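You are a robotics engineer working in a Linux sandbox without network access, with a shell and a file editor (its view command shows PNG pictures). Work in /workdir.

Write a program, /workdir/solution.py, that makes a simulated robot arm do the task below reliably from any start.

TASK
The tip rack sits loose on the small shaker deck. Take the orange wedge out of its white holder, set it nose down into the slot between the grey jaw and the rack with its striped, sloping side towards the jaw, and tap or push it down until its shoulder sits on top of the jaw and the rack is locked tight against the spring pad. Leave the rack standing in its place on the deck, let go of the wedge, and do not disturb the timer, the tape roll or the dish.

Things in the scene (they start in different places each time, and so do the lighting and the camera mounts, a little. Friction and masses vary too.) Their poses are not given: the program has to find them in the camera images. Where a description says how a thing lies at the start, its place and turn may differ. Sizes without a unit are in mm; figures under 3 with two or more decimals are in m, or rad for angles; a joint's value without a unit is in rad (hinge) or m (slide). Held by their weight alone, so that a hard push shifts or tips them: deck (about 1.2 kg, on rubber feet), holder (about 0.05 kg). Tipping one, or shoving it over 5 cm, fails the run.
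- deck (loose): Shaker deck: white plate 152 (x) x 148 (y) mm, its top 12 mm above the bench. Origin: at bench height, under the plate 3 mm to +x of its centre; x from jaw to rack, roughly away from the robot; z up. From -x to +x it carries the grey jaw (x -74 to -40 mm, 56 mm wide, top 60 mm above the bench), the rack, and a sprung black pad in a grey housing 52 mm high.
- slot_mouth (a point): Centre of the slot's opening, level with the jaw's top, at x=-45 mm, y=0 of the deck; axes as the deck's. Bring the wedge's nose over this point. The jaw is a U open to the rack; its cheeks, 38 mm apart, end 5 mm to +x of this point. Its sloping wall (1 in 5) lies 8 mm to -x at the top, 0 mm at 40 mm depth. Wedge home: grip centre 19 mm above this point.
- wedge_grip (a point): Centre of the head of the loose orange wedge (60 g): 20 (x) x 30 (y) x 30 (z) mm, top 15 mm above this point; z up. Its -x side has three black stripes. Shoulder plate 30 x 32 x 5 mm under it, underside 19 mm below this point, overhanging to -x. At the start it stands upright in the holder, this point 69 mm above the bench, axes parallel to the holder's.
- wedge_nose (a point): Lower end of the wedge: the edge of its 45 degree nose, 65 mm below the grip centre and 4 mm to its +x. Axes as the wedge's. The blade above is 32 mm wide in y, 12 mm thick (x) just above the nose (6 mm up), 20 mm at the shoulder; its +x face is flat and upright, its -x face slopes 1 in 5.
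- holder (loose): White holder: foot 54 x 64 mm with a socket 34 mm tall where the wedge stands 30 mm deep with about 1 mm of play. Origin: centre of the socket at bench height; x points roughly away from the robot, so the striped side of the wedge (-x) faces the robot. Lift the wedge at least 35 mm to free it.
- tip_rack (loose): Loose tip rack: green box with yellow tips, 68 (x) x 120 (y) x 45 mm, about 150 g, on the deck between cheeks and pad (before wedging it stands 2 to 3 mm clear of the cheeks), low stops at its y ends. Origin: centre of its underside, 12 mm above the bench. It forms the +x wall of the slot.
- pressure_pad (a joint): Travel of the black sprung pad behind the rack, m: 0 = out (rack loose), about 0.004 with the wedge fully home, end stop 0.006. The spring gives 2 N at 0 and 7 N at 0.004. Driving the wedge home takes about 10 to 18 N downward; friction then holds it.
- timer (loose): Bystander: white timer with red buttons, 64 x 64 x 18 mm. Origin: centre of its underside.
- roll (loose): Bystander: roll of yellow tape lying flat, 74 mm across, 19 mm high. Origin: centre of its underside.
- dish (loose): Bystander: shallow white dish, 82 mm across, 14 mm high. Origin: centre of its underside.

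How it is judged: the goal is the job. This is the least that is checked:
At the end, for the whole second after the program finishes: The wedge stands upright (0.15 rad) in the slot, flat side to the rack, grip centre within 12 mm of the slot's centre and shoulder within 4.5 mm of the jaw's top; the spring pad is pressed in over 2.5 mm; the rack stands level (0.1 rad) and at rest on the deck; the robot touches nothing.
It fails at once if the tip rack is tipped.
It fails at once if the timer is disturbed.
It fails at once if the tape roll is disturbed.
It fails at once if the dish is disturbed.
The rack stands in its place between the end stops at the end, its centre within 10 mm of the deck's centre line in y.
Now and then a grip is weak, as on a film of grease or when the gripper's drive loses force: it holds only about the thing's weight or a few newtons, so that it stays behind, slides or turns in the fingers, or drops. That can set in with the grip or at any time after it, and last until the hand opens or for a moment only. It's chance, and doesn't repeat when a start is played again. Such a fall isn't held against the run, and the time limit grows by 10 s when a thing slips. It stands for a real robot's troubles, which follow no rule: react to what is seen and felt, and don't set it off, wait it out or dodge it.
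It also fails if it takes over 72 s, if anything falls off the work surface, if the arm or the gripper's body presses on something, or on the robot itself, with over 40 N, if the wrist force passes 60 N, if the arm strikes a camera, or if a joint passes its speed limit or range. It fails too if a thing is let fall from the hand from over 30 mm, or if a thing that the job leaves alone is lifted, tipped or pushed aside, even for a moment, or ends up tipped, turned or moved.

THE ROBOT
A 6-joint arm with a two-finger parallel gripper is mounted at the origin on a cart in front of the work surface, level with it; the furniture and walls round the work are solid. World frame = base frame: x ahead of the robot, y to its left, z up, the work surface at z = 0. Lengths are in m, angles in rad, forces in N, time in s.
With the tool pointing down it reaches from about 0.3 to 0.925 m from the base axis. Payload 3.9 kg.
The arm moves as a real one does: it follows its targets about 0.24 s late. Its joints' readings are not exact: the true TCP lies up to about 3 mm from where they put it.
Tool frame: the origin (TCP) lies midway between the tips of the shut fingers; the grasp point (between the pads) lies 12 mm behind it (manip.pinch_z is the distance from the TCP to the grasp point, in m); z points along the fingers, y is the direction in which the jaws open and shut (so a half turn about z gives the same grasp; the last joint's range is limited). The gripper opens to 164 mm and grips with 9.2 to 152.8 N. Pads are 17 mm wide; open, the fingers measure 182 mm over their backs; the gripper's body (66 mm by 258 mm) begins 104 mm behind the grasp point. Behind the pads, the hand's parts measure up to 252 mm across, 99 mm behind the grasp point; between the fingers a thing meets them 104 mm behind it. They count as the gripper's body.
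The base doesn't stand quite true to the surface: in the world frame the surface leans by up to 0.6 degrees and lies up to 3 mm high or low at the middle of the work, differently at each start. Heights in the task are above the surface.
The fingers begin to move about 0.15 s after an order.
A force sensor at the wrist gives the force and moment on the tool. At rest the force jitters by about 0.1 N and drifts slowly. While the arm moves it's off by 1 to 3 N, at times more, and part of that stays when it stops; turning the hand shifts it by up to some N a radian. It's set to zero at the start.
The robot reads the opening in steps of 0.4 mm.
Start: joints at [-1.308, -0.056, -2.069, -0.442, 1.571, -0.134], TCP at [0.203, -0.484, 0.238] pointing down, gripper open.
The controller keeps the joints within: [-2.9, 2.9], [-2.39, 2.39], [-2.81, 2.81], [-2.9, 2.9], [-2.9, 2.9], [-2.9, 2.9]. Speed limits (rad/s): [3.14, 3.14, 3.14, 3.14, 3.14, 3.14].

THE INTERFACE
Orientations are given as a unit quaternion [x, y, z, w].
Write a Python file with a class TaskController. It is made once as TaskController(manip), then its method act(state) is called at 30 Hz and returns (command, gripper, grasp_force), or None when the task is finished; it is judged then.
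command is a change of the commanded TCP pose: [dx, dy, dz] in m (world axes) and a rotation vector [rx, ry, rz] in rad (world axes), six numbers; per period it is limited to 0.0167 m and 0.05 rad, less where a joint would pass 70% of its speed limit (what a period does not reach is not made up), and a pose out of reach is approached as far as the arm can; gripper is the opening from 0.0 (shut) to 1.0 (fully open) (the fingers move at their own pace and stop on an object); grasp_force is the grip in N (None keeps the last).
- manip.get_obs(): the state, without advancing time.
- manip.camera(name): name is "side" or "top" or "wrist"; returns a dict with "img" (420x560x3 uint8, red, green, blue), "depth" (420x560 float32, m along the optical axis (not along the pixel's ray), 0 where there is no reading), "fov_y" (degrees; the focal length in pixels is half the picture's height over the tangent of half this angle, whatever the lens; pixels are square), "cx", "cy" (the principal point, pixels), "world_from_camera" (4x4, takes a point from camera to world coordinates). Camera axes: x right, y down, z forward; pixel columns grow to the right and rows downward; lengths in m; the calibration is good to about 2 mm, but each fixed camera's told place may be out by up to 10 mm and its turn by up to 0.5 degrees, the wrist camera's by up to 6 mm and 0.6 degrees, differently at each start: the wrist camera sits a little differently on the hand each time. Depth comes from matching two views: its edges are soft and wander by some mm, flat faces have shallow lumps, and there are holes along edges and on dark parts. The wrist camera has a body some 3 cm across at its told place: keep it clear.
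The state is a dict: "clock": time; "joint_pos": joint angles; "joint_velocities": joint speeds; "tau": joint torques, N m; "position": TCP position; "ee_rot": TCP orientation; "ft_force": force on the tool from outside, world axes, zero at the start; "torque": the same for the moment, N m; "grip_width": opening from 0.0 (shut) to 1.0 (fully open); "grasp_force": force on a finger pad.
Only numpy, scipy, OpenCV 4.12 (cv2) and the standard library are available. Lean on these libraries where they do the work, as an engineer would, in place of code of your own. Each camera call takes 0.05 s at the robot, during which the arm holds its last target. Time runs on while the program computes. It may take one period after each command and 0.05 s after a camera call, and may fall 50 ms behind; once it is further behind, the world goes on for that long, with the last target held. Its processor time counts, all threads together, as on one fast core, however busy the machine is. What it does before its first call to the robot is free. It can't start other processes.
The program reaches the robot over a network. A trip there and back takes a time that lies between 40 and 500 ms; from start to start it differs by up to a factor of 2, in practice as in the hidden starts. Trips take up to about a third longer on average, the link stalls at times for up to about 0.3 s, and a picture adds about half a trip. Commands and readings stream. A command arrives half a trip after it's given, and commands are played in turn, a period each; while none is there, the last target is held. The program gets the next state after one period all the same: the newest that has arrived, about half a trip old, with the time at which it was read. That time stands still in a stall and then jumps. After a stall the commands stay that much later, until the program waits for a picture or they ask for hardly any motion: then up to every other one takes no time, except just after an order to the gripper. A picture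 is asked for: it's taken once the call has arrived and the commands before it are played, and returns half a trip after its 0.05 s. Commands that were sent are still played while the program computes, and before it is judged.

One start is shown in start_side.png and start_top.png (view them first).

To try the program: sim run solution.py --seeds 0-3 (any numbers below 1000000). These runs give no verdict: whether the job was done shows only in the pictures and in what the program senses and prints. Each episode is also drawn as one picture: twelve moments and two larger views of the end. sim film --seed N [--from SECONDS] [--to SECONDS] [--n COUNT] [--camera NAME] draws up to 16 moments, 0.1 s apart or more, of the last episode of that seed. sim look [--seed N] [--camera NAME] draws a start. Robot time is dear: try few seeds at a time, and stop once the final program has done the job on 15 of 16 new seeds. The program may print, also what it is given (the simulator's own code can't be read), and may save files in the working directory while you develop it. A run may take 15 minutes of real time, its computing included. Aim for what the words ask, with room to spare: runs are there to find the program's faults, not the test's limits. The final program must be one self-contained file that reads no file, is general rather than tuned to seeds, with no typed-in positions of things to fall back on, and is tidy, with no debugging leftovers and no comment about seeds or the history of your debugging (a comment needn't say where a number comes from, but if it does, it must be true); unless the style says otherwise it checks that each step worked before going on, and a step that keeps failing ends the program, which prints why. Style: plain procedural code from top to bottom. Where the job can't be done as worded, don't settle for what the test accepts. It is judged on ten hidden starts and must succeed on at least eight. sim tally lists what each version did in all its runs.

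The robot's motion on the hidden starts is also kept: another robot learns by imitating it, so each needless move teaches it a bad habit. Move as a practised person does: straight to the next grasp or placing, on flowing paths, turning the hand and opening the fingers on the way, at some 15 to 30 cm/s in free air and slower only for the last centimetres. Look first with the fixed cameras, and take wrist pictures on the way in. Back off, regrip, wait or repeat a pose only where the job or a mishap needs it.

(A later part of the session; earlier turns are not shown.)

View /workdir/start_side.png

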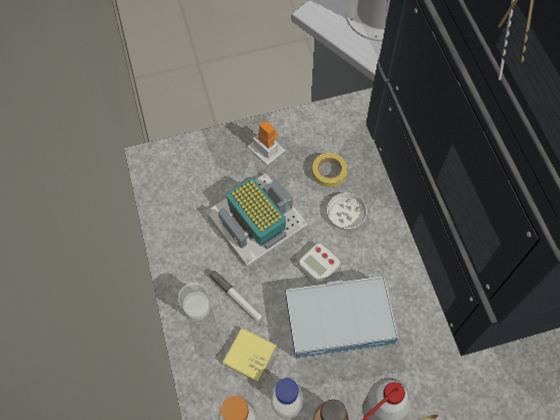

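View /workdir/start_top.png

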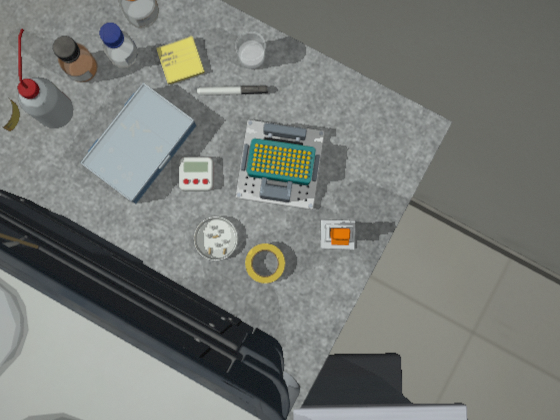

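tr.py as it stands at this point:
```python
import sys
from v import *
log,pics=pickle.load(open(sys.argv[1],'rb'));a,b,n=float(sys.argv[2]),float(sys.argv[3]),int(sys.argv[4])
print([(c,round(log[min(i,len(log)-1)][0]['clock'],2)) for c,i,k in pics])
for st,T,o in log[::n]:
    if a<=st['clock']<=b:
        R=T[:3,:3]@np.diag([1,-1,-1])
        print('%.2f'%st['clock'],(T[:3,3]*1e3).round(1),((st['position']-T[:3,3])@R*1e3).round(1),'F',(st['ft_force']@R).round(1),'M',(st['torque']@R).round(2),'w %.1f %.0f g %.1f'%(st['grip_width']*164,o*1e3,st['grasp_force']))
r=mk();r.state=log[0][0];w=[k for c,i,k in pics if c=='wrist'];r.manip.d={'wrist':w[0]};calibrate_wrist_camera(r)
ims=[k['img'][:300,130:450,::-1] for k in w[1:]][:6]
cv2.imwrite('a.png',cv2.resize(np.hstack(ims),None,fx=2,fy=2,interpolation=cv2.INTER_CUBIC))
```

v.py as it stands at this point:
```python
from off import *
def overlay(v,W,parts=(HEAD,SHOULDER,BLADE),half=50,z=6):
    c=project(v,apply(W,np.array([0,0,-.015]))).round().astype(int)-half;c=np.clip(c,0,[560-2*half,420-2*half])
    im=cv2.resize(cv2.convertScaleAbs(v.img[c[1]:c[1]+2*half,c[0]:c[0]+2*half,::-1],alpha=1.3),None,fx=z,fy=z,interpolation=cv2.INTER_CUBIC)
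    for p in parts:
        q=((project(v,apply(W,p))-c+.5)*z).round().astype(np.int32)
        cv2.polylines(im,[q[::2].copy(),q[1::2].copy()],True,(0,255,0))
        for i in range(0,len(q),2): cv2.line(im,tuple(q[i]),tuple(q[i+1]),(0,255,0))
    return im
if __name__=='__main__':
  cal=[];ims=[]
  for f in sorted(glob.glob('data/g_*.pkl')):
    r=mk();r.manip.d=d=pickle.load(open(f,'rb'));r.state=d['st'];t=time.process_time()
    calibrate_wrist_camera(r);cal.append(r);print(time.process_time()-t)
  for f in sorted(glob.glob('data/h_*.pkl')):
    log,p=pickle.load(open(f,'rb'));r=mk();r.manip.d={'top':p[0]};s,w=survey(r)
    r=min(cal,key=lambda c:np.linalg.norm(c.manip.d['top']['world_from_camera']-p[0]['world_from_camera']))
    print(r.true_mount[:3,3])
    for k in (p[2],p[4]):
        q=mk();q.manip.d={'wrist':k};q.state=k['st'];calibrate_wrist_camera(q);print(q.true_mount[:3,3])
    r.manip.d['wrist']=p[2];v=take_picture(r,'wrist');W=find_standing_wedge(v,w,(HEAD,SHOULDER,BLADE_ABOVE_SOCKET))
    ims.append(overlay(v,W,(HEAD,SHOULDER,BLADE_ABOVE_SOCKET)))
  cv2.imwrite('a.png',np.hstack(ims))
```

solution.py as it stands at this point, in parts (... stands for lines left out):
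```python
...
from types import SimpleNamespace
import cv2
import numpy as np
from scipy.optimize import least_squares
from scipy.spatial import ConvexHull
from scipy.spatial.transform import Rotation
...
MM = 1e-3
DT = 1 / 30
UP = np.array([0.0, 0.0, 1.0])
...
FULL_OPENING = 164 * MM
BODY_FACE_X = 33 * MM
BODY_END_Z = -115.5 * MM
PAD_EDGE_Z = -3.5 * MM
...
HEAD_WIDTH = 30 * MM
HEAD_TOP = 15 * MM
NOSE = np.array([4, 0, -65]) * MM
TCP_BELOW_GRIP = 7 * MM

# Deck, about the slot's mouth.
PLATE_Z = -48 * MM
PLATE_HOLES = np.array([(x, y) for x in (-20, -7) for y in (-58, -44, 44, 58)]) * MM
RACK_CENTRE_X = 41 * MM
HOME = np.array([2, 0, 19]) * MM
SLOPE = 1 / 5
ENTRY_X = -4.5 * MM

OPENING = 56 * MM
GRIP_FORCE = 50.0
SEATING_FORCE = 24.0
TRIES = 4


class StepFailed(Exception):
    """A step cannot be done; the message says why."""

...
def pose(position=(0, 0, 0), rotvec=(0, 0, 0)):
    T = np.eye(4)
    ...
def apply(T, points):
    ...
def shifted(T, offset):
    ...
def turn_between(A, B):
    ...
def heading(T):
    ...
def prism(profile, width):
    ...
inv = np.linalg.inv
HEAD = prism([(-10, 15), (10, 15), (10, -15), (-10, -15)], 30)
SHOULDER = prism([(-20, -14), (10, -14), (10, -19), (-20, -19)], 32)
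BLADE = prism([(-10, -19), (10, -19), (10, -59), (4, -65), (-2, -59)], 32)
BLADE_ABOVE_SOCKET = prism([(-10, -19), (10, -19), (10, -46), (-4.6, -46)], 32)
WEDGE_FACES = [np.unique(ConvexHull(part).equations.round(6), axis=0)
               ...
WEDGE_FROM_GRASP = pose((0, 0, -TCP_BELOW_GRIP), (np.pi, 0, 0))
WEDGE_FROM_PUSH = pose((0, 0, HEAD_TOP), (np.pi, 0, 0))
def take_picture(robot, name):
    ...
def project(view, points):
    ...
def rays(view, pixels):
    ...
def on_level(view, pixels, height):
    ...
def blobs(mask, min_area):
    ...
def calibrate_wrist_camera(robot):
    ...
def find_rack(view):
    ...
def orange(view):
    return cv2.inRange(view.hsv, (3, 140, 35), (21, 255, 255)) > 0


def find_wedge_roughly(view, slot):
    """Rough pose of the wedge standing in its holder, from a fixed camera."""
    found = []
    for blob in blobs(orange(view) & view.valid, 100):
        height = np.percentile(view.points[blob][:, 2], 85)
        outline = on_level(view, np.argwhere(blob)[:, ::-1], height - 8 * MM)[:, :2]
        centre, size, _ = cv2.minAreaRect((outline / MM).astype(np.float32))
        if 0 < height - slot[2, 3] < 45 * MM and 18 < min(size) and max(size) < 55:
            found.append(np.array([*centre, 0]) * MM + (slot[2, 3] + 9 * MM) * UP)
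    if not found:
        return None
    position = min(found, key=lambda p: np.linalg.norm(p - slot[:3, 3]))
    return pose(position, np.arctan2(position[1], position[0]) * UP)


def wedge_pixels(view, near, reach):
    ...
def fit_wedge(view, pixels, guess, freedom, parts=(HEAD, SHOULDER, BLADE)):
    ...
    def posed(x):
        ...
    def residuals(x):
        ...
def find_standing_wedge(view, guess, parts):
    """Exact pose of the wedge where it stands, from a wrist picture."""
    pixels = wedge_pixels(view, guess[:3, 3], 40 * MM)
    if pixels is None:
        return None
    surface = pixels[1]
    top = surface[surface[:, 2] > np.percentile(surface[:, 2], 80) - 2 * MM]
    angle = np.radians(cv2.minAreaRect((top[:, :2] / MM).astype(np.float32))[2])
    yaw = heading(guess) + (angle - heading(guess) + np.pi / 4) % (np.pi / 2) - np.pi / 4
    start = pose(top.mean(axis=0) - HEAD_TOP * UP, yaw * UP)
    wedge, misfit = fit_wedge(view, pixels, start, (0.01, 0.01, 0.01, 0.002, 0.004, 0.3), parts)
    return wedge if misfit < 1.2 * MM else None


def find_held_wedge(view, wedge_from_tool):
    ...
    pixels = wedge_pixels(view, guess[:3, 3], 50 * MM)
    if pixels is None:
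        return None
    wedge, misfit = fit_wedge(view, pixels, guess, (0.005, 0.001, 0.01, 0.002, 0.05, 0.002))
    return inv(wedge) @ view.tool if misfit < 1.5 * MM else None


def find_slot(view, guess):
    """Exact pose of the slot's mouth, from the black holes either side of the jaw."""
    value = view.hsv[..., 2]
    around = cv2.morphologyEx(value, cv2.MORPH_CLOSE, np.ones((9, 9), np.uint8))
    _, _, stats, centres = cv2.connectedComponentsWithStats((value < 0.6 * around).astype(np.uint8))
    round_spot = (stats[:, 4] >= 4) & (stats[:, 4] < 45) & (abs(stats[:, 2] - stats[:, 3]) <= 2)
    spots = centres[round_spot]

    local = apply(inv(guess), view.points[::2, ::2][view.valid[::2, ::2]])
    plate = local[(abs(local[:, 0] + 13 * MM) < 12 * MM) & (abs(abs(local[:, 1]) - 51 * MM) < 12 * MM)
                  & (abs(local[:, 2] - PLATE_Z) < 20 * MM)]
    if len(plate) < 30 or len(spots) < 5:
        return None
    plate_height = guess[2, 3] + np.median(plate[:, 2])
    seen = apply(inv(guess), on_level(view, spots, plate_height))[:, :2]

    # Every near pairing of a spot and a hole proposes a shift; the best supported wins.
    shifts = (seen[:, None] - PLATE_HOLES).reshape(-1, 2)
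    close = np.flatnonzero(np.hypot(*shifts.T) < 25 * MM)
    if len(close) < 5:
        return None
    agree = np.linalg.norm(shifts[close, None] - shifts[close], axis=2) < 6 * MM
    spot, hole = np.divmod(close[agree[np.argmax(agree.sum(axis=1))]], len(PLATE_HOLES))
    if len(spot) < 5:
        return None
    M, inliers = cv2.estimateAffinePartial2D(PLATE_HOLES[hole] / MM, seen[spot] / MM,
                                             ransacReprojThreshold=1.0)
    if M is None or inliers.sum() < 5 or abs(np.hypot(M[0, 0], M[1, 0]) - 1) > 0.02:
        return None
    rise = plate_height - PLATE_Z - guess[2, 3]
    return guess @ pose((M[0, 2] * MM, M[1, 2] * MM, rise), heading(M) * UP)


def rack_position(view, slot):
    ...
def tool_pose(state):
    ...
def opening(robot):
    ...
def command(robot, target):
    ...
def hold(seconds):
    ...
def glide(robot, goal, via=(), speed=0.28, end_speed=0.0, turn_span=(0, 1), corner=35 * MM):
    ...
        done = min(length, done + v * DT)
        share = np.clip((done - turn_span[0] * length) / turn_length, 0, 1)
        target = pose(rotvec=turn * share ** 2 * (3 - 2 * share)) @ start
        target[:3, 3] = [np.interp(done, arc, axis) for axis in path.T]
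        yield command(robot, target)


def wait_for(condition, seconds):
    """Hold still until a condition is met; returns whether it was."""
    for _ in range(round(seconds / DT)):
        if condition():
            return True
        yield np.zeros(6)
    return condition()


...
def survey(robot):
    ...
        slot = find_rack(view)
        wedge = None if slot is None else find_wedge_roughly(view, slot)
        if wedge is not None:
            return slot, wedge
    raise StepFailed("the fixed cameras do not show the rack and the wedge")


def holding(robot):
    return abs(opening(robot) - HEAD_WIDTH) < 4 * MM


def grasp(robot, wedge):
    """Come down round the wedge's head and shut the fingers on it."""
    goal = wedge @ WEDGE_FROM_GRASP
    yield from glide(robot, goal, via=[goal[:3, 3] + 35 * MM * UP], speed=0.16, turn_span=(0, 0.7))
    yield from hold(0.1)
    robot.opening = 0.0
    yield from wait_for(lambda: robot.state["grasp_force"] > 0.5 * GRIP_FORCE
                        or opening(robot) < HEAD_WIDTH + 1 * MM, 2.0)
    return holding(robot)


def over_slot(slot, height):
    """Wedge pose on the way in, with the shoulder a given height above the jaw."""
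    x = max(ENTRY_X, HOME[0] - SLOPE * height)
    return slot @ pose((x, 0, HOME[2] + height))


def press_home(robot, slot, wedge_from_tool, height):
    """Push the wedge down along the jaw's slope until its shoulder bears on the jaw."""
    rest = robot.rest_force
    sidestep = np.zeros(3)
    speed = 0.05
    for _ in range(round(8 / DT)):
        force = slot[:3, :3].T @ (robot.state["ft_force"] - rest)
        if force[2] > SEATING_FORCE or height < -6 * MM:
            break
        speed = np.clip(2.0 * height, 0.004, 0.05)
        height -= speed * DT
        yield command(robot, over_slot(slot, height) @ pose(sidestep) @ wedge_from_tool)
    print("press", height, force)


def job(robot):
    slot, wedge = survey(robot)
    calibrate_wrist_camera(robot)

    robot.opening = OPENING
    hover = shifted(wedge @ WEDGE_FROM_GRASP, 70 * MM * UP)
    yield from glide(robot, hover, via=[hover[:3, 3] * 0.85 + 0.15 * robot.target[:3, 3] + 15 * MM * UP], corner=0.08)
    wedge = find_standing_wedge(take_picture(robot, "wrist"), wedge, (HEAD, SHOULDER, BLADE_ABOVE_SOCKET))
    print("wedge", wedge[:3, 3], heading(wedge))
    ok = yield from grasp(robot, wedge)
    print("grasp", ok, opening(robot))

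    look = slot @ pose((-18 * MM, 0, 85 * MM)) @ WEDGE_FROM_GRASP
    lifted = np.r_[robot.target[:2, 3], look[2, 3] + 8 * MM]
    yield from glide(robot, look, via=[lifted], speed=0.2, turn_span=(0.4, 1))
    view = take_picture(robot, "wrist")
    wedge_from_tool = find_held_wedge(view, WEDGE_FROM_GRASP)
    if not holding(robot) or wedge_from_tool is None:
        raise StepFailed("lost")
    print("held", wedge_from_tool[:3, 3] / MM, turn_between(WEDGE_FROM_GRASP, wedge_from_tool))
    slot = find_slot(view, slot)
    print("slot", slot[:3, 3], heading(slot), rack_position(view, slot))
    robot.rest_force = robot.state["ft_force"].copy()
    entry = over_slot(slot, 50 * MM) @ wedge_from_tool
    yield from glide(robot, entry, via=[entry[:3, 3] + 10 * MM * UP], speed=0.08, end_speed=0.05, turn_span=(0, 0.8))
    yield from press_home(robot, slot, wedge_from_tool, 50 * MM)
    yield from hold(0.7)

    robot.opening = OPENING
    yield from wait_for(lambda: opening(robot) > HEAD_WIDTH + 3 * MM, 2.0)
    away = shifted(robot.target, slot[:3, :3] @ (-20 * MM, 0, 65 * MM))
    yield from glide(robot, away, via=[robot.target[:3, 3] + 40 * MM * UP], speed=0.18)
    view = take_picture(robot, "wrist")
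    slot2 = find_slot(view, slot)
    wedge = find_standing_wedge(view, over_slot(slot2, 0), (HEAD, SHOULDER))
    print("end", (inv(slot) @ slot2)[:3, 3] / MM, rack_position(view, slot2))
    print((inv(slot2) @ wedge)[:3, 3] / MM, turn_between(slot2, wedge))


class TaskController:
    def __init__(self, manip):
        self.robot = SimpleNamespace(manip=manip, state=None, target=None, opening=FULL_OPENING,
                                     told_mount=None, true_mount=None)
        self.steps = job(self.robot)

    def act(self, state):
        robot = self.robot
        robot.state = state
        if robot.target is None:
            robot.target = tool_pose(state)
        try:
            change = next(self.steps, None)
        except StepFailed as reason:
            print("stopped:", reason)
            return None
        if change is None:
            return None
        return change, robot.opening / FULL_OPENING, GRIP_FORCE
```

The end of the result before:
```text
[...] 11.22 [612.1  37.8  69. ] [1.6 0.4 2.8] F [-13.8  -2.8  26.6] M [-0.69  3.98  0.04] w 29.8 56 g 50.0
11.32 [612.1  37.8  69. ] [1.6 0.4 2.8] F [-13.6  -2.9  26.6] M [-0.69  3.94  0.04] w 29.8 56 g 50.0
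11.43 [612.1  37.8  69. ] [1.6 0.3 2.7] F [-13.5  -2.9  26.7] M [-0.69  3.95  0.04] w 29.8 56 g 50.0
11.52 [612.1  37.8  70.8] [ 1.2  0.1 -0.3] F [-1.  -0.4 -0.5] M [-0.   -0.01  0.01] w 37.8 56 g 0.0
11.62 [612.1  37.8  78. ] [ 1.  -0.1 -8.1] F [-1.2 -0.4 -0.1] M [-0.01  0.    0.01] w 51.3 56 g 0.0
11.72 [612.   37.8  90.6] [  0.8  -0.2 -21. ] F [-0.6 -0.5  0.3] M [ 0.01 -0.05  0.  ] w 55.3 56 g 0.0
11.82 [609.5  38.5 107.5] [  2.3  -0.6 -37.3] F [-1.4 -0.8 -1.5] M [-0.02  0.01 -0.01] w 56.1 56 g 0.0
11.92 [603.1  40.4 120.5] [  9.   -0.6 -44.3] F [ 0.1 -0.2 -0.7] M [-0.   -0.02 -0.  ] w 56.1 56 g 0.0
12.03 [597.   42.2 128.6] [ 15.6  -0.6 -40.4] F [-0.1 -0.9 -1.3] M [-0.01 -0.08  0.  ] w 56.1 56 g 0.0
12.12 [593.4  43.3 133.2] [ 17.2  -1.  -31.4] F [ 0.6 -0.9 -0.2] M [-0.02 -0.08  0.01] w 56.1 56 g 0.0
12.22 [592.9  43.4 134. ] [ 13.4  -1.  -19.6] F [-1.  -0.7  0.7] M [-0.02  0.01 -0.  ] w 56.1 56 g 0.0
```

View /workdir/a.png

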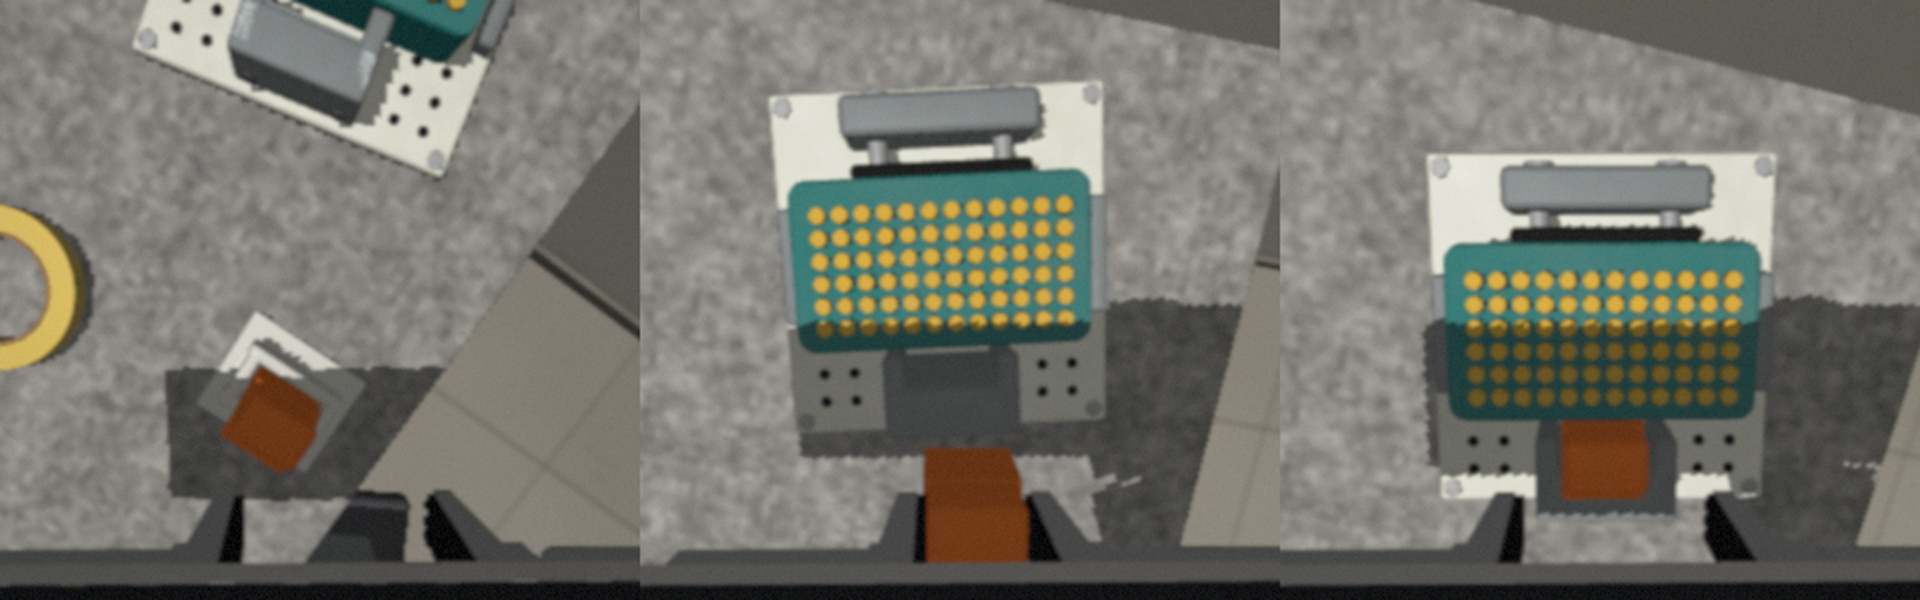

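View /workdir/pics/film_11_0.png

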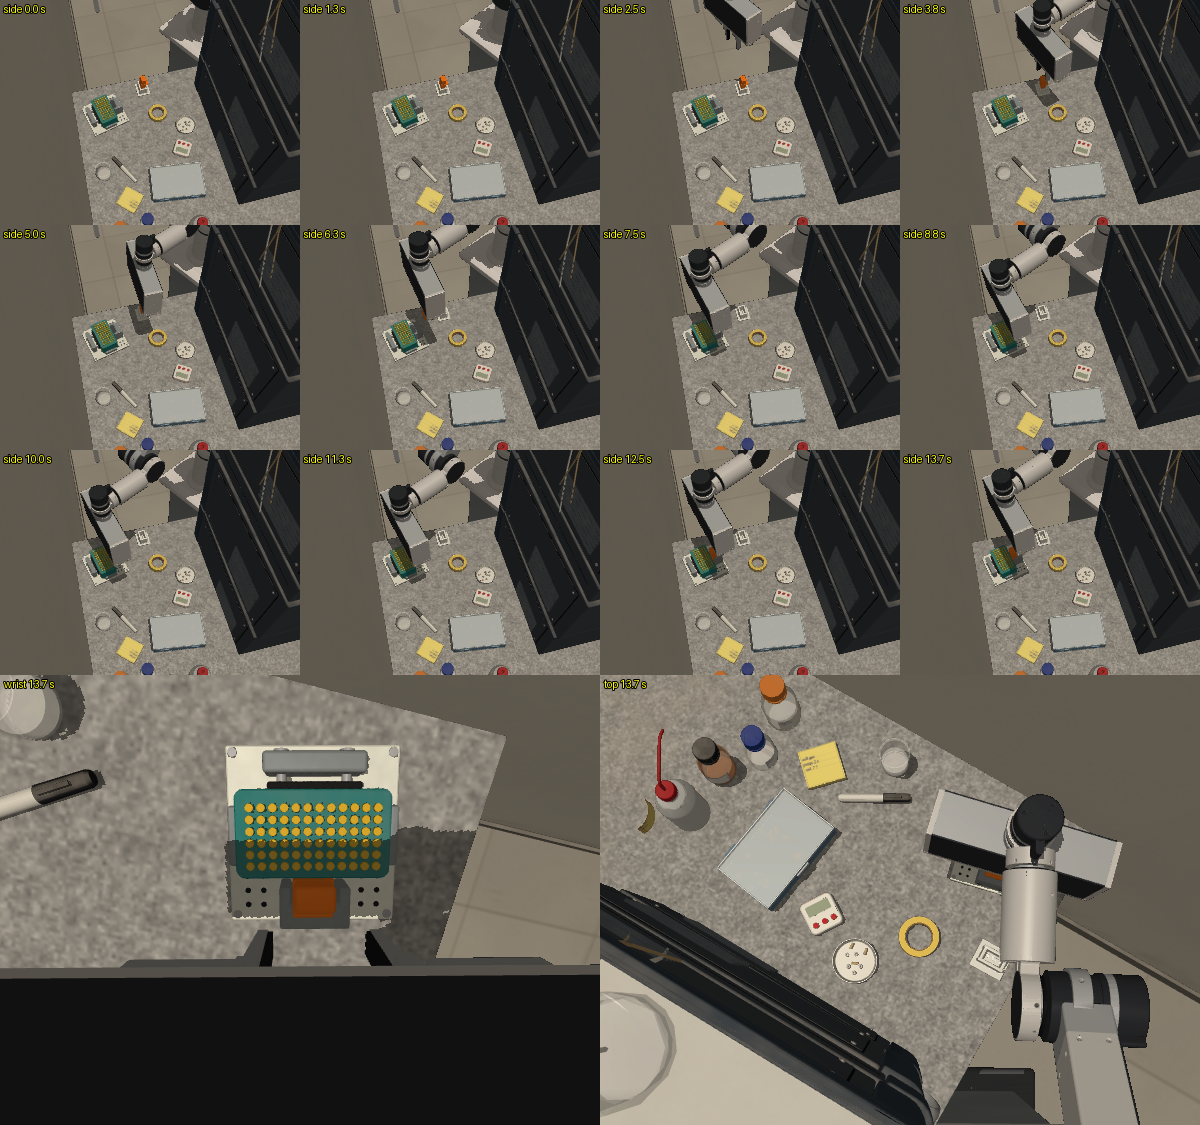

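```bash
cd /workdir; python3 - <<'E'
s=open('solution.py').read()
a=s.index("def holding(robot)");b=s.index("class TaskController")
s=s[:a]+'''def holding(robot):
    return abs(opening(robot) - HEAD_WIDTH) < 4 * MM


def let_go(robot):
    robot.opening = OPENING
    if not (yield from wait_for(lambda: opening(robot) > HEAD_WIDTH + 3 * MM, 2.5)):
        raise StepFailed("the fingers do not open")


def look_at_wedge(robot, rough):
    """Fly in over the wedge with the fingers part open and find it exactly."""
    robot.opening = OPENING
    hover = shifted(rough @ WEDGE_FROM_GRASP, 70 * MM * UP)
    yield from glide(robot, hover)
    for _ in range(TRIES):
        view = take_picture(robot, "wrist")
        wedge = find_standing_wedge(view, rough, (HEAD, SHOULDER, BLADE_ABOVE_SOCKET))
        if wedge is not None:
            return wedge
        yield from hold(0.2)
    raise StepFailed("the wrist camera does not show the wedge standing in its holder")


def grasp(robot, wedge):
    """Come down round the wedge's head and shut the fingers; returns whether it is held."""
    goal = wedge @ WEDGE_FROM_GRASP
    yield from glide(robot, goal, via=[goal[:3, 3] + 35 * MM * UP], speed=0.17, turn_span=(0, 0.7))
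    robot.opening = 0.0
    yield from wait_for(lambda: opening(robot) < HEAD_WIDTH + 2 * MM, 2.0)
    return holding(robot)


def carry(robot, slot):
    """Lift the wedge and bring it just short of the slot; returns whether it is still held."""
    goal = slot @ pose((-15 * MM, 0, 90 * MM)) @ WEDGE_FROM_GRASP
    lifted = np.r_[robot.target[:2, 3], goal[2, 3] + 10 * MM]
    for change in glide(robot, goal, via=[lifted], speed=0.2, turn_span=(0.4, 1)):
        yield change
        if not holding(robot):
            yield from brake(robot, change)
            return False
    return True


def over_slot(slot, height):
    """Wedge pose on the way in, with the shoulder a given height above the jaw."""
    x = np.clip(HOME[0] - RIDE - SLOPE * height, ENTRY_X, HOME[0] - RIDE)
    return slot @ pose((x, 0, HOME[2] + height))


def press_home(robot, slot, wedge_from_tool, height, rest_force):
    """Push the wedge down the jaw's slope until its shoulder bears on the jaw.

    The readings come late, so the force is bounded by how far the command may
    lead the measured height. Sideways the hand gives way to the slot.
    """
    home_z = (over_slot(slot, 0) @ wedge_from_tool)[2, 3]
    sidestep = np.zeros(3)
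    speed = PRESS_SPEED
    for _ in range(round(8 / DT)):
        force = (robot.state["ft_force"] - rest_force) @ slot[:3, :3]
        reached = robot.state["position"][2] - home_z
        if force[2] > SEATING_FORCE or reached < -3.5 * MM:
            break
        lead = 3.2 * MM + 0.5 * max(reached - 1 * MM, 0)
        room = max(height - (reached - lead), 0)
        speed = min(PRESS_SPEED, speed + 0.2 * DT, room / 0.15)
        height -= speed * DT
        side_load = force[:2] - np.clip(force[:2], -2.5, 2.5)
        sidestep[:2] = np.clip(sidestep[:2] + 0.2 * MM * side_load * DT, -3 * MM, 3 * MM)
        yield command(robot, over_slot(slot, height) @ pose(sidestep) @ wedge_from_tool)
    print("press %.1f %.1f" % (height / MM, reached / MM), force, sidestep / MM)


def insert(robot, slot, wedge_from_tool):
    """Set the nose into the slot, press the wedge home and let go."""
    rest_force = robot.state["ft_force"].copy()
    entry = over_slot(slot, ENTRY_HEIGHT) @ wedge_from_tool
    yield from glide(robot, entry, via=[entry[:3, 3] + 12 * MM * UP], speed=0.1,
                     end_speed=PRESS_SPEED, turn_span=(0, 0.8))
    yield from press_home(robot, slot, wedge_from_tool, ENTRY_HEIGHT, rest_force)
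    yield from let_go(robot)


def push_from_above(robot, slot, gap):
    """Drive a wedge that stands proud home with the shut fingertips."""
    robot.opening = 0.0
    height = gap + 10 * MM
    start = over_slot(slot, height) @ WEDGE_FROM_PUSH
    yield from wait_for(lambda: opening(robot) < HEAD_WIDTH, 2.0)
    rest_force = robot.state["ft_force"].copy()
    yield from glide(robot, start, speed=0.08, end_speed=0.02)
    yield from press_home(robot, slot, WEDGE_FROM_PUSH, height, rest_force)


def withdraw(robot, slot):
    """Rise clear of the wedge, to where the wrist camera sees the whole deck."""
    away = slot @ pose((-20 * MM, 0, 95 * MM)) @ WEDGE_FROM_GRASP
    yield from glide(robot, away, via=[robot.target[:3, 3] + 40 * MM * UP], speed=0.18,
                     turn_span=(0.4, 1))


def look_at_slot(robot, guess):
    """A wrist picture and the exact pose of the slot in it."""
    for _ in range(TRIES):
        view = take_picture(robot, "wrist")
        slot = find_slot(view, guess)
        if slot is not None:
            return view, slot
        yield from hold(0.2)
    raise StepFailed("the wrist camera does not show the deck")


def job(robot):
    slot, wedge = survey(robot)
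    calibrate_wrist_camera(robot)

    # Bring the wedge from its holder into the slot.
    for _ in range(TRIES):
        wedge = yield from look_at_wedge(robot, wedge)
        print("wedge", wedge[:3, 3], turn_between(np.eye(4), wedge))
        if (yield from grasp(robot, wedge)) and (yield from carry(robot, slot)):
            view, slot = yield from look_at_slot(robot, slot)
            wedge_from_tool = find_held_wedge(view, WEDGE_FROM_GRASP)
            if wedge_from_tool is not None and holding(robot):
                print("held", wedge_from_tool[:3, 3] / MM, turn_between(WEDGE_FROM_GRASP, wedge_from_tool))
                loose_rack = rack_position(view, slot)
                yield from insert(robot, slot, wedge_from_tool)
                break
        print("the wedge slipped from the fingers: fetching it again", robot.state["clock"])
        yield from let_go(robot)
    else:
        raise StepFailed("the wedge keeps slipping from the fingers")

    # Check that it is home, and push it on if it is not.
    for _ in range(TRIES):
        yield from withdraw(robot, slot)
        view, slot = yield from look_at_slot(robot, slot)
        wedge = find_standing_wedge(view, over_slot(slot, 0), (HEAD, SHOULDER))
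        if wedge is None:
            raise StepFailed("the wedge does not stand in the slot")
        offset = (inv(slot) @ wedge)[:3, 3] - HOME
        rack = rack_position(view, slot)
        print("end", offset / MM, turn_between(slot, wedge), loose_rack / MM, rack / MM)
        if offset[2] < 1.5 * MM:
            return
        yield from push_from_above(robot, slot, offset[2])
    raise StepFailed("the wedge does not go home")


'''+s[b:]
s=s.replace('''def wait_for(''','''def brake(robot, change):
    """Come smoothly to rest from the motion of the last command."""
    for share in (0.8, 0.6, 0.4, 0.2):
        yield command(robot, shifted(robot.target, share * change[:3]))


def wait_for(''')
s=s.replace("ENTRY_X = -4.5 * MM\n","RIDE = 0.8 * MM\nENTRY_X = -4.5 * MM\nENTRY_HEIGHT = 50 * MM\n")
s=s.replace("GRIP_FORCE = 50.0\nSEATING_FORCE = 24.0","GRIP_FORCE = 32.0\nPRESS_SPEED = 0.05\nSEATING_FORCE = 23.0")
open('solution.py','w').write(s)
E
cat solution.py tail.py > dev.py; sim run dev.py --seeds 2-9
```

```text
seed 2: ran (17.37 s, 0.17 s of it while the program computed)
  peaks (forces smoothed over 0.04 s; joint_speed as a share of its limit): {'wrist_N': 23.89, 'joint_speed': 0.3}
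  printed:
    wedge [0.5128 0.1086 0.0647] [-0.0028 -0.0145 -0.2415]
    held [ 1.0604 -0.0991 -5.834 ] [0.0002 0.0245 0.0003]
    press -4.7 -1.5 [-1.9256 -1.6479 20.5849] [-2.5831 -0.0438  0.    ]
    end [-1.2473 -0.1833 -0.4165] [-0.0009 -0.0036  0.0096] [75.0924  1.0622] [79.4947  0.9762]
    data/r_1799217041148.pkl
seed 3: ran (12.38 s, 0.1 s of it while the program computed)
  peaks (forces smoothed over 0.04 s; joint_speed as a share of its limit): {'wrist_N': 24.68, 'joint_speed': 0.24}
  printed:
    wedge [0.5058 0.0982 0.0652] [-0.0005 -0.0447  0.0153]
    held [ 0.7901 -0.1704 -4.9235] [-0.0001  0.0199 -0.    ]
    press -5.0 -1.8 [-8.9362  0.8829 23.0049] [-2.5758  0.      0.    ]
    end [-1.6178  0.2647 -0.501 ] [ 0.0002 -0.0054  0.0172] [73.3809 -0.2196] [78.1314 -0.1607]
    data/r_1799217028405.pkl
seed 4: ran (12.53 s, 0.17 s of it while the program computed)
  peaks (forces smoothed over 0.04 s; joint_speed as a share of its limit): {'wrist_N': 24.98, 'joint_speed': 0.28}
  printed:
    wedge [0.5582 0.0647 0.0704] [-0.0001 -0.0201 -0.0087]
    held [ 0.5215  0.0547 -6.0185] [0.0002 0.0139 0.    ]
    press -4.2 -1.1 [-9.2667 -3.7237 23.6874] [-1.3739 -0.0654  0.    ]
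    end [-1.1669  0.7956 -0.4746] [-0.0012 -0.0011 -0.0088] [74.5255 -0.2934] [78.9231  0.0534]
    data/r_1799217035718.pkl
seed 5: ran (12.77 s, 0.19 s of it while the program computed)
  peaks (forces smoothed over 0.04 s; joint_speed as a share of its limit): {'wrist_N': 24.8, 'joint_speed': 0.29}
  printed:
    wedge [0.4541 0.1682 0.0657] [-0.003  -0.03   -0.0509]
    held [ 0.5562 -0.2135 -5.9333] [ 0.0001  0.0124 -0.    ]
    press -4.0 -0.9 [-11.3365  -2.2276  23.0632] [-1.6571  0.      0.    ]
    end [-1.1102  0.6213 -0.4933] [-0.0004 -0.0032  0.0196] [74.3545 -0.6051] [79.42   -0.5085]
    data/r_1799217031108.pkl
seed 6: ran (12.71 s, 0.07 s of it while the program computed)
  peaks (forces smoothed over 0.04 s; joint_speed as a share of its limit): {'wrist_N': 25.23, 'joint_speed': 0.26}
  printed:
    wedge [0.4757 0.159  0.0719] [ 0.0164 -0.042   0.6156]
    held [ 0.3935 -0.2519 -5.3234] [-0.0001 -0.0023 -0.0005]
    press -4.8 -1.7 [-10.0031   0.9158  23.0899] [-1.193  0.     0.   ]
    end [-0.859   0.189  -1.1275] [-0.0006 -0.0013  0.0218] [75.2343  0.9826] [78.9311  0.8204]
    data/r_1799217067207.pkl
seed 7: ran (11.93 s, 0.1 s of it while the program computed)
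  peaks (forces smoothed over 0.04 s; joint_speed as a share of its limit): {'wrist_N': 26.12, 'joint_speed': 0.29}
  printed:
    wedge [0.4383 0.1234 0.0674] [-0.002  -0.0299 -0.1134]
    held [ 1.1121 -0.2326 -5.8485] [ 0.0001  0.0301 -0.0001]
    press -4.8 -1.8 [-10.9406  -1.2075  23.677 ] [-1.4955  0.      0.    ]
    end [-1.3078 -0.0391 -0.2481] [-0.0012 -0.005  -0.0026] [74.6808  1.6213] [79.1313  1.2592]
    data/r_1799217063039.pkl
seed 8: ran (13.15 s, 0.05 s of it while the program computed)
  peaks (forces smoothed over 0.04 s; joint_speed as a share of its limit): {'wrist_N': 24.04, 'joint_speed': 0.27}
  printed:
    wedge [0.4557 0.1243 0.0664] [-0.0019 -0.0255 -0.0784]
    held [ 0.6789 -0.2451 -5.6269] [0.0003 0.0136 0.0003]
    press -4.4 -1.2 [-10.9     -1.9467  23.1994] [-2.2315  0.      0.    ]
    end [-0.9643 -0.5556 -0.2455] [-0.0004 -0.001   0.0088] [75.1811 -0.0711] [79.2799  0.1751]
    data/r_1799217079847.pkl
seed 9: ran (5.63 s)
  peaks (forces smoothed over 0.04 s; joint_speed as a share of its limit): {'wrist_N': 1.7, 'joint_speed': 0.21}
  printed:
    stopped: the wrist camera does not show the wedge standing in its holder
    data/r_1799217070278.pkl
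seed 2 drawn, picture: /workdir/pics/film_19_2.png
seed 3 drawn, picture: /workdir/pics/film_19_3.png
seed 4 drawn, picture: /workdir/pics/film_19_4.png
seed 5 drawn, picture: /workdir/pics/film_19_5.png
seed 6 drawn, picture: /workdir/pics/film_19_6.png
seed 7 drawn, picture: /workdir/pics/film_19_7.png
seed 8 drawn, picture: /workdir/pics/film_19_8.png
seed 9 drawn, picture: /workdir/pics/film_19_9.png
8 run
```

```bash
cd /workdir; python3 tr.py data/r_1799217041148.pkl 7 15 6; cp a.png b.png;  python3 tr.py data/r_1799217070278.pkl 3 3 4; python3 - <<'E'
from v import *
log,pics=pickle.load(open('data/r_1799217070278.pkl','rb'))
r=mk();r.state=log[0][0];r.manip.d={'top':pics[0][2],'wrist':pics[1][2]};s,w=survey(r);calibrate_wrist_camera(r);print(s,w)
r.manip.d['wrist']=pics[3][2];v=take_picture(r,'wrist');print(wedge_pixels(v,w[:3,3],.04) is None)
m=orange(v);print([(b.sum(),np.median(v.points[b&v.valid],0),np.median(v.hsv[b],0)) for b in blobs(m,100)]);print(v.hsv[185:215:4,300])
E
```

View /workdir/a.png

```text
[('top', 0.0), ('wrist', 0.0), ('wrist', 3.14), ('wrist', 6.08), ('wrist', 15.88)]
7.15 [598.6  81.6  99.9] [ 0.2 -0.  17.2] F [0.9 0.3 0.1] M [-0.01 -0.07  0.01] w 29.8 0 g 31.8
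7.35 [600.1  81.2  90.4] [-1.6 -0.2 16.1] F [-1.8  0.3  0.4] M [-0.01  0.25  0.02] w 29.8 0 g 31.8
7.55 [601.4  80.9  83.9] [-2.6 -0.2 12.5] F [-2.5 -0.2  0.2] M [0.   0.77 0.03] w 29.8 0 g 31.8
7.75 [602.3  80.7  79.1] [-2.2 -0.3  9.3] F [-4.  -0.  -0.4] M [-0.02  1.24  0.07] w 29.8 0 g 31.8
7.95 [602.9  80.5  75.5] [-1.6 -0.2  7. ] F [-5.8 -0.5  0.6] M [-0.01  1.65  0.08] w 29.8 0 g 31.8
8.15 [603.3  80.4  72.7] [-1.3 -0.2  5.3] F [-6.1 -0.4  0.9] M [-0.02  1.89  0.09] w 29.8 0 g 31.8
8.35 [603.6  80.4  70.6] [-1.  -0.3  3.9] F [-5.8  0.1  0.5] M [-0.02  1.74  0.09] w 29.8 0 g 31.8
8.55 [603.6  80.3  69.2] [-0.5 -0.2  3. ] F [-5.7 -0.1  1. ] M [-0.02  1.81  0.13] w 29.8 0 g 31.8
8.74 [603.5  80.4  68. ] [-0.1 -0.2  2.5] F [-5.3 -0.1  1.3] M [-0.04  1.73  0.14] w 29.8 0 g 31.8
8.94 [603.4  80.4  66.8] [ 0.2 -0.2  2.6] F [-4.8 -0.1  2. ] M [-0.05  1.56  0.16] w 29.8 0 g 31.7
9.15 [603.3  80.4  66. ] [ 1.  -0.   2.9] F [-8.7 -2.  11.9] M [-0.38  2.78  0.01] w 29.8 0 g 32.0
9.34 [603.1  80.5  65.6] [1.8 0.1 3.1] F [-8.8 -2.3 15.6] M [-0.59  2.72  0.02] w 29.8 0 g 32.0
9.54 [602.8  80.5  65.4] [2.3 0.2 3.2] F [-9.4 -3.1 18.4] M [-0.71  2.82  0.03] w 29.8 0 g 32.0
9.75 [602.6  80.6  65.3] [2.6 0.2 3.2] F [-9.3 -3.  20.3] M [-0.73  2.77  0.04] w 29.8 0 g 32.0
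9.94 [602.4  80.6  65.3] [2.8 0.3 3.3] F [-8.2 -3.  19.8] M [-0.68  2.45 -0.01] w 29.8 0 g 32.0
10.15 [602.2  80.7  65.2] [3.  0.2 3.3] F [-7.8 -2.7 20.7] M [-0.67  2.35 -0.02] w 29.8 0 g 32.0
10.35 [602.1  80.7  65.2] [3.2 0.3 3.3] F [-7.5 -2.6 21.6] M [-0.65  2.23 -0.02] w 29.8 0 g 32.0
10.54 [601.9  80.7  65.2] [3.3 0.3 3.3] F [-6.3 -2.4 21.5] M [-0.56  1.93 -0.  ] w 29.8 0 g 32.0
10.75 [601.8  80.7  65.2] [3.4 0.2 3.3] F [-5.9 -2.2 21.9] M [-0.53  1.84  0.01] w 29.8 0 g 32.0
10.95 [601.7  80.8  65.2] [3.5 0.3 3.3] F [-5.6 -2.3 22.7] M [-0.5   1.78  0.01] w 29.8 0 g 32.0
11.14 [601.7  80.8  65.2] [3.6 0.2 3.3] F [-5.3 -2.3 23. ] M [-0.5   1.72  0.01] w 29.8 0 g 32.0
11.34 [601.6  80.8  65.2] [3.6 0.2 3.3] F [-4.7 -2.  22.3] M [-0.45  1.51 -0.  ] w 29.8 0 g 32.0
11.54 [601.6  80.8  65.2] [3.6 0.3 3.3] F [-3.9 -1.8 22. ] M [-0.38  1.31 -0.  ] w 29.8 0 g 32.0
11.74 [601.6  80.8  65.2] [3.6 0.2 3.3] F [-3.6 -1.7 21.5] M [-0.33  1.19 -0.01] w 29.8 0 g 32.0
11.95 [601.6  80.8  65.2] [3.6 0.2 3.3] F [-3.3 -1.7 21.5] M [-0.32  1.13 -0.01] w 29.8 0 g 32.0
12.14 [601.6  80.8  65.2] [3.6 0.2 3.3] F [-3.2 -1.6 21.3] M [-0.3   1.13 -0.01] w 29.8 0 g 32.0
12.35 [601.6  80.8  65.2] [3.6 0.2 3.3] F [-3.  -1.7 21.3] M [-0.31  1.13 -0.01] w 29.8 0 g 32.0
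12.55 [601.6  80.8  65.2] [3.6 0.2 3.3] F [-3.2 -1.8 21.2] M [-0.31  1.13 -0.01] w 29.8 0 g 32.0
12.74 [601.6  80.8  65.2] [3.6 0.2 3.3] F [-3.2 -1.6 21.3] M [-0.32  1.12 -0.01] w 29.8 0 g 32.0
12.94 [601.6  80.8  65.2] [3.6 0.2 3.3] F [-3.2 -1.7 21.4] M [-0.32  1.12 -0.02] w 29.8 0 g 32.0
13.15 [601.6  80.8  65.2] [3.6 0.2 3.3] F [-3.1 -1.6 21.3] M [-0.32  1.12 -0.01] w 29.8 0 g 32.0
13.34 [601.6  80.8  65.2] [3.6 0.3 3.3] F [-3.1 -1.7 21.4] M [-0.32  1.12 -0.  ] w 29.8 0 g 32.0
13.55 [601.6  80.8  65.2] [3.6 0.2 3.3] F [-3.2 -1.7 21.2] M [-0.31  1.11 -0.01] w 29.8 0 g 32.0
13.75 [601.6  80.8  65.2] [3.6 0.2 3.3] F [-3.3 -1.5 21.5] M [-0.31  1.12 -0.01] w 29.8 0 g 32.0
13.94 [601.6  80.8  65.2] [3.6 0.2 3.4] F [-3.1 -1.6 21.2] M [-0.32  1.12  0.  ] w 29.8 0 g 32.0
14.15 [601.6  80.8  65.2] [3.6 0.2 3.3] F [-3.2 -1.6 21.2] M [-0.32  1.12 -0.  ] w 29.8 0 g 32.0
14.34 [601.6  80.8  65.2] [3.6 0.3 3.3] F [-3.1 -1.5 21.2] M [-0.31  1.12 -0.02] w 29.8 0 g 32.0
14.55 [601.6  80.8  65.2] [3.6 0.2 3.3] F [-3.2 -1.6 21.2] M [-0.32  1.12 -0.01] w 29.8 0 g 32.0
14.75 [601.6  80.8  65.2] [3.6 0.2 3.4] F [-2.9 -1.7 21.3] M [-0.32  1.13 -0.  ] w 29.8 0 g 32.0
14.94 [601.6  80.8  65.2] [3.6 0.2 3.3] F [-3.1 -1.6 21.3] M [-0.31  1.12 -0.01] w 29.8 56 g 32.0
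[('top', 0.0), ('wrist', 0.0), ('wrist', 2.75), ('wrist', 3.14), ('wrist', 3.51), ('wrist', 3.88)]
[[ 0.9886 -0.1508  0.      0.6089]
 [ 0.1508  0.9886  0.      0.0822]
 [ 0.      0.      1.      0.0624]
 [ 0.      0.      0.      1.    ]] [[ 0.998  -0.0639  0.      0.4843]
 [ 0.0639  0.998   0.      0.031 ]
 [ 0.      0.      1.      0.0714]
 [ 0.      0.      0.      1.    ]]
False
[(np.int64(1426), array([0.4824, 0.023 , 0.0807], dtype=float32), array([ 12., 173., 180.]))]
[[115   8 196]
 [110   5 166]
 [ 12  17 147]
 [113   5 196]
 [ 12  40 129]
 [  8 129 105]
 [  9 149 118]
 [ 10 145 102]]
```

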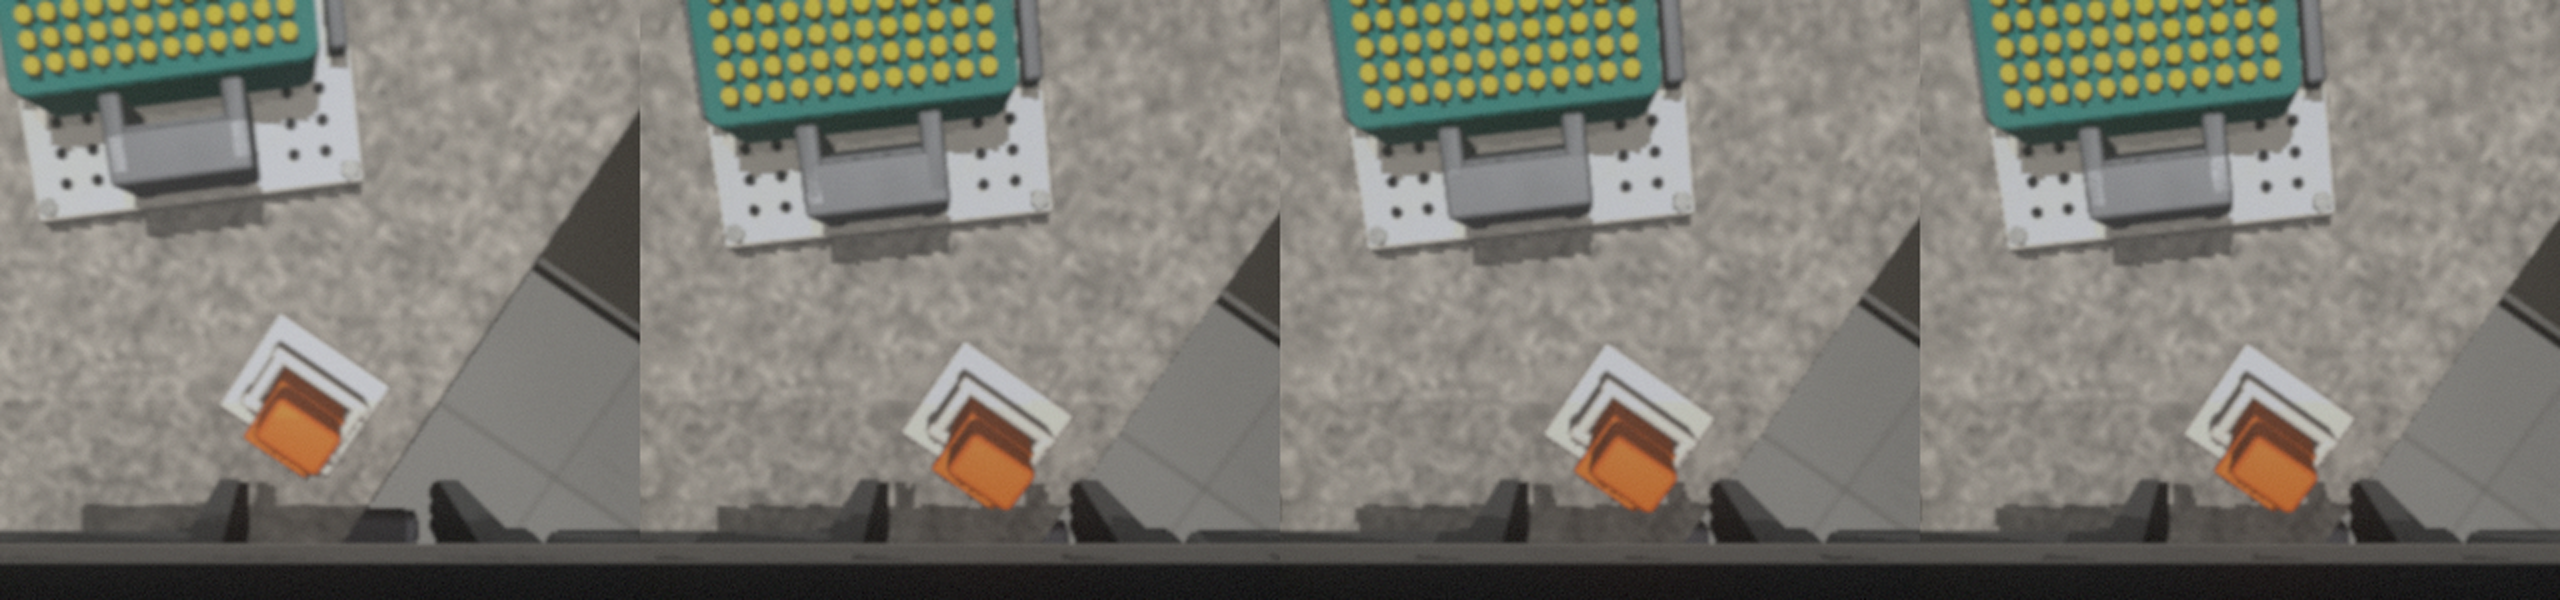

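```bash
cd /workdir; python3 - <<'E'
s=open('solution.py').read()
def rep(a,b):
    global s
    assert s.count(a)==1,a
    s=s.replace(a,b)
rep("for x in (-20, -7)","for x in (-19, -6)")
rep("RIDE = 0.8 * MM\n","")
rep("np.clip(HOME[0] - RIDE - SLOPE * height, ENTRY_X, HOME[0] - RIDE)","np.clip(HOME[0] - SLOPE * height, ENTRY_X, HOME[0]) - RIDE")
rep("ENTRY_X = -4.5 * MM\n","ENTRY_X = -4 * MM\nRIDE = 0.5 * MM\n")
rep("(3, 140, 35), (21, 255, 255)","(3, 115, 35), (21, 255, 255)")
rep('''        centre, size, _ = cv2.minAreaRect((outline / MM).astype(np.float32))
        if 0 < height - slot[2, 3] < 45 * MM and 18 < min(size) and max(size) < 55:
            found.append(np.array([*centre, 0]) * MM + (slot[2, 3] + 9 * MM) * UP)
    if not found:
        return None
    position = min(found, key=lambda p: np.linalg.norm(p - slot[:3, 3]))
    return pose(position, np.arctan2(position[1], position[0]) * UP)
''','''        centre, size, angle = cv2.minAreaRect((outline / MM).astype(np.float32))
        if 0 < height - slot[2, 3] < 45 * MM and 18 < min(size) and max(size) < 65:
            yaw = np.radians((angle + 45) % 90 - 45)
            found.append(pose((centre[0] * MM, centre[1] * MM, slot[2, 3] + 9 * MM), yaw * UP))
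    return min(found, key=lambda T: np.linalg.norm(T[:3, 3] - slot[:3, 3]), default=None)
''')
rep('''    angle = np.radians(cv2.minAreaRect((top[:, :2] / MM).astype(np.float32))[2])
    yaw = heading(guess) + (angle - heading(guess) + np.pi / 4) % (np.pi / 2) - np.pi / 4
    start = pose(top.mean(axis=0) - HEAD_TOP * UP, yaw * UP)
    wedge, misfit = fit_wedge(view, pixels, start, (0.01, 0.01, 0.01, 0.002, 0.004, 0.3), parts)
    return wedge if misfit < 1.2 * MM else None
''','''    fits = []
    for turn in (0, 0.7, -0.7, 1.4, -1.4):
        start = pose(top.mean(axis=0) - HEAD_TOP * UP, (heading(guess) + turn) * UP)
        fits.append(fit_wedge(view, pixels, start, (0.01, 0.01, 0.01, 0.002, 0.004, 0.3), parts))
        if DBG: print("   fit", turn, fits[-1][1] / MM, heading(fits[-1][0]))
        if fits[-1][1] < 0.65 * MM:
            break
    wedge, misfit = min(fits, key=lambda fit: fit[1])
    return wedge if misfit < 1.2 * MM else None
''')
rep("TRIES = 4\n","TRIES = 4\nDBG = False\n")
rep('''def find_slot(view, guess):
    """Exact pose of the slot's mouth, from the black holes either side of the jaw."""
''','''def find_slot(view):
    """Exact pose of the slot's mouth, from the black holes either side of the jaw."""
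    guess = find_rack(view)
    if guess is None:
        return None
''')
rep("close = np.flatnonzero(np.hypot(*shifts.T) < 25 * MM)","close = np.flatnonzero(np.all(abs(shifts + (2 * MM, 0)) < (7 * MM, 12 * MM), axis=1))")
rep("axis=2) < 6 * MM","axis=2) < 5 * MM")
rep("def look_at_slot(robot, guess)","def look_at_slot(robot)")
rep("find_slot(view, guess)","find_slot(view)")
s=s.replace("look_at_slot(robot, slot)","look_at_slot(robot)")
rep("lead = 3.2 * MM","lead = 3.8 * MM")
rep("SEATING_FORCE = 23.0","SEATING_FORCE = 22.0")
rep('''    for _ in range(round(8 / DT)):
        force''','''    stalled = 0.0
    while stalled < 1.0:
        force''')
rep("        height -= speed * DT\n","        height -= speed * DT\n        stalled = stalled + DT if speed < 1 * MM else 0.0\n")
open('solution.py','w').write(s)
E
cat > rp.py <<'E'
import sys,solution
from v import *
solution.DBG=True
for f in sorted(glob.glob('data/r_*.pkl'))[int(sys.argv[1]):]:
    log,pics=pickle.load(open(f,'rb'));print(f)
    r=mk();r.state=log[0][0];r.manip.d={'top':pics[0][2],'wrist':pics[1][2]};s,w=survey(r);calibrate_wrist_camera(r)
    def V(i): r.manip.d['wrist']=pics[i][2];return take_picture(r,'wrist')
    W=find_standing_wedge(V(2),w,(HEAD,SHOULDER,BLADE_ABOVE_SOCKET));print(' rough',round(heading(w),2),(w-W)[:3,3]/MM,heading(W),(r.true_mount-r.told_mount)[:3,3]/MM)
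    if len(pics)!=5: continue
    for i in (3,4):
        v=V(i);S=find_slot(v);print(' slot',S[:3,3],(inv(S)@find_rack(v))[:3,3]/MM,heading(S)-heading(find_rack(v)))
    find_standing_wedge(v,over_slot(S,0),(HEAD,SHOULDER))
E
OMP_NUM_THREADS=1 python3 rp.py 0
```

```text
data/r_1799216903427.pkl
   fit 0 0.6692442588139652 0.21171428071958542
   fit 0.7 0.6838323227294851 0.21247609929426287
   fit -0.7 0.6793767022332847 0.20545839947489625
   fit 1.4 1.5470459604733762 1.8320550208341104
   fit -1.4 1.5574251401063637 -1.4121222323312776
 rough 0.22 [-14.6894  14.8936   1.2939] 0.21171428071958542 [2.8792 4.3412 1.2851]
Traceback (most recent call last):
  File "/workdir/rp.py", line 11, in <module>
    v=V(i);S=find_slot(v);print(' slot',S[:3,3],(inv(S)@find_rack(v))[:3,3]/MM,heading(S)-heading(find_rack(v)))
                                        ~^^^^^^
TypeError: 'NoneType' object is not subscriptable
```

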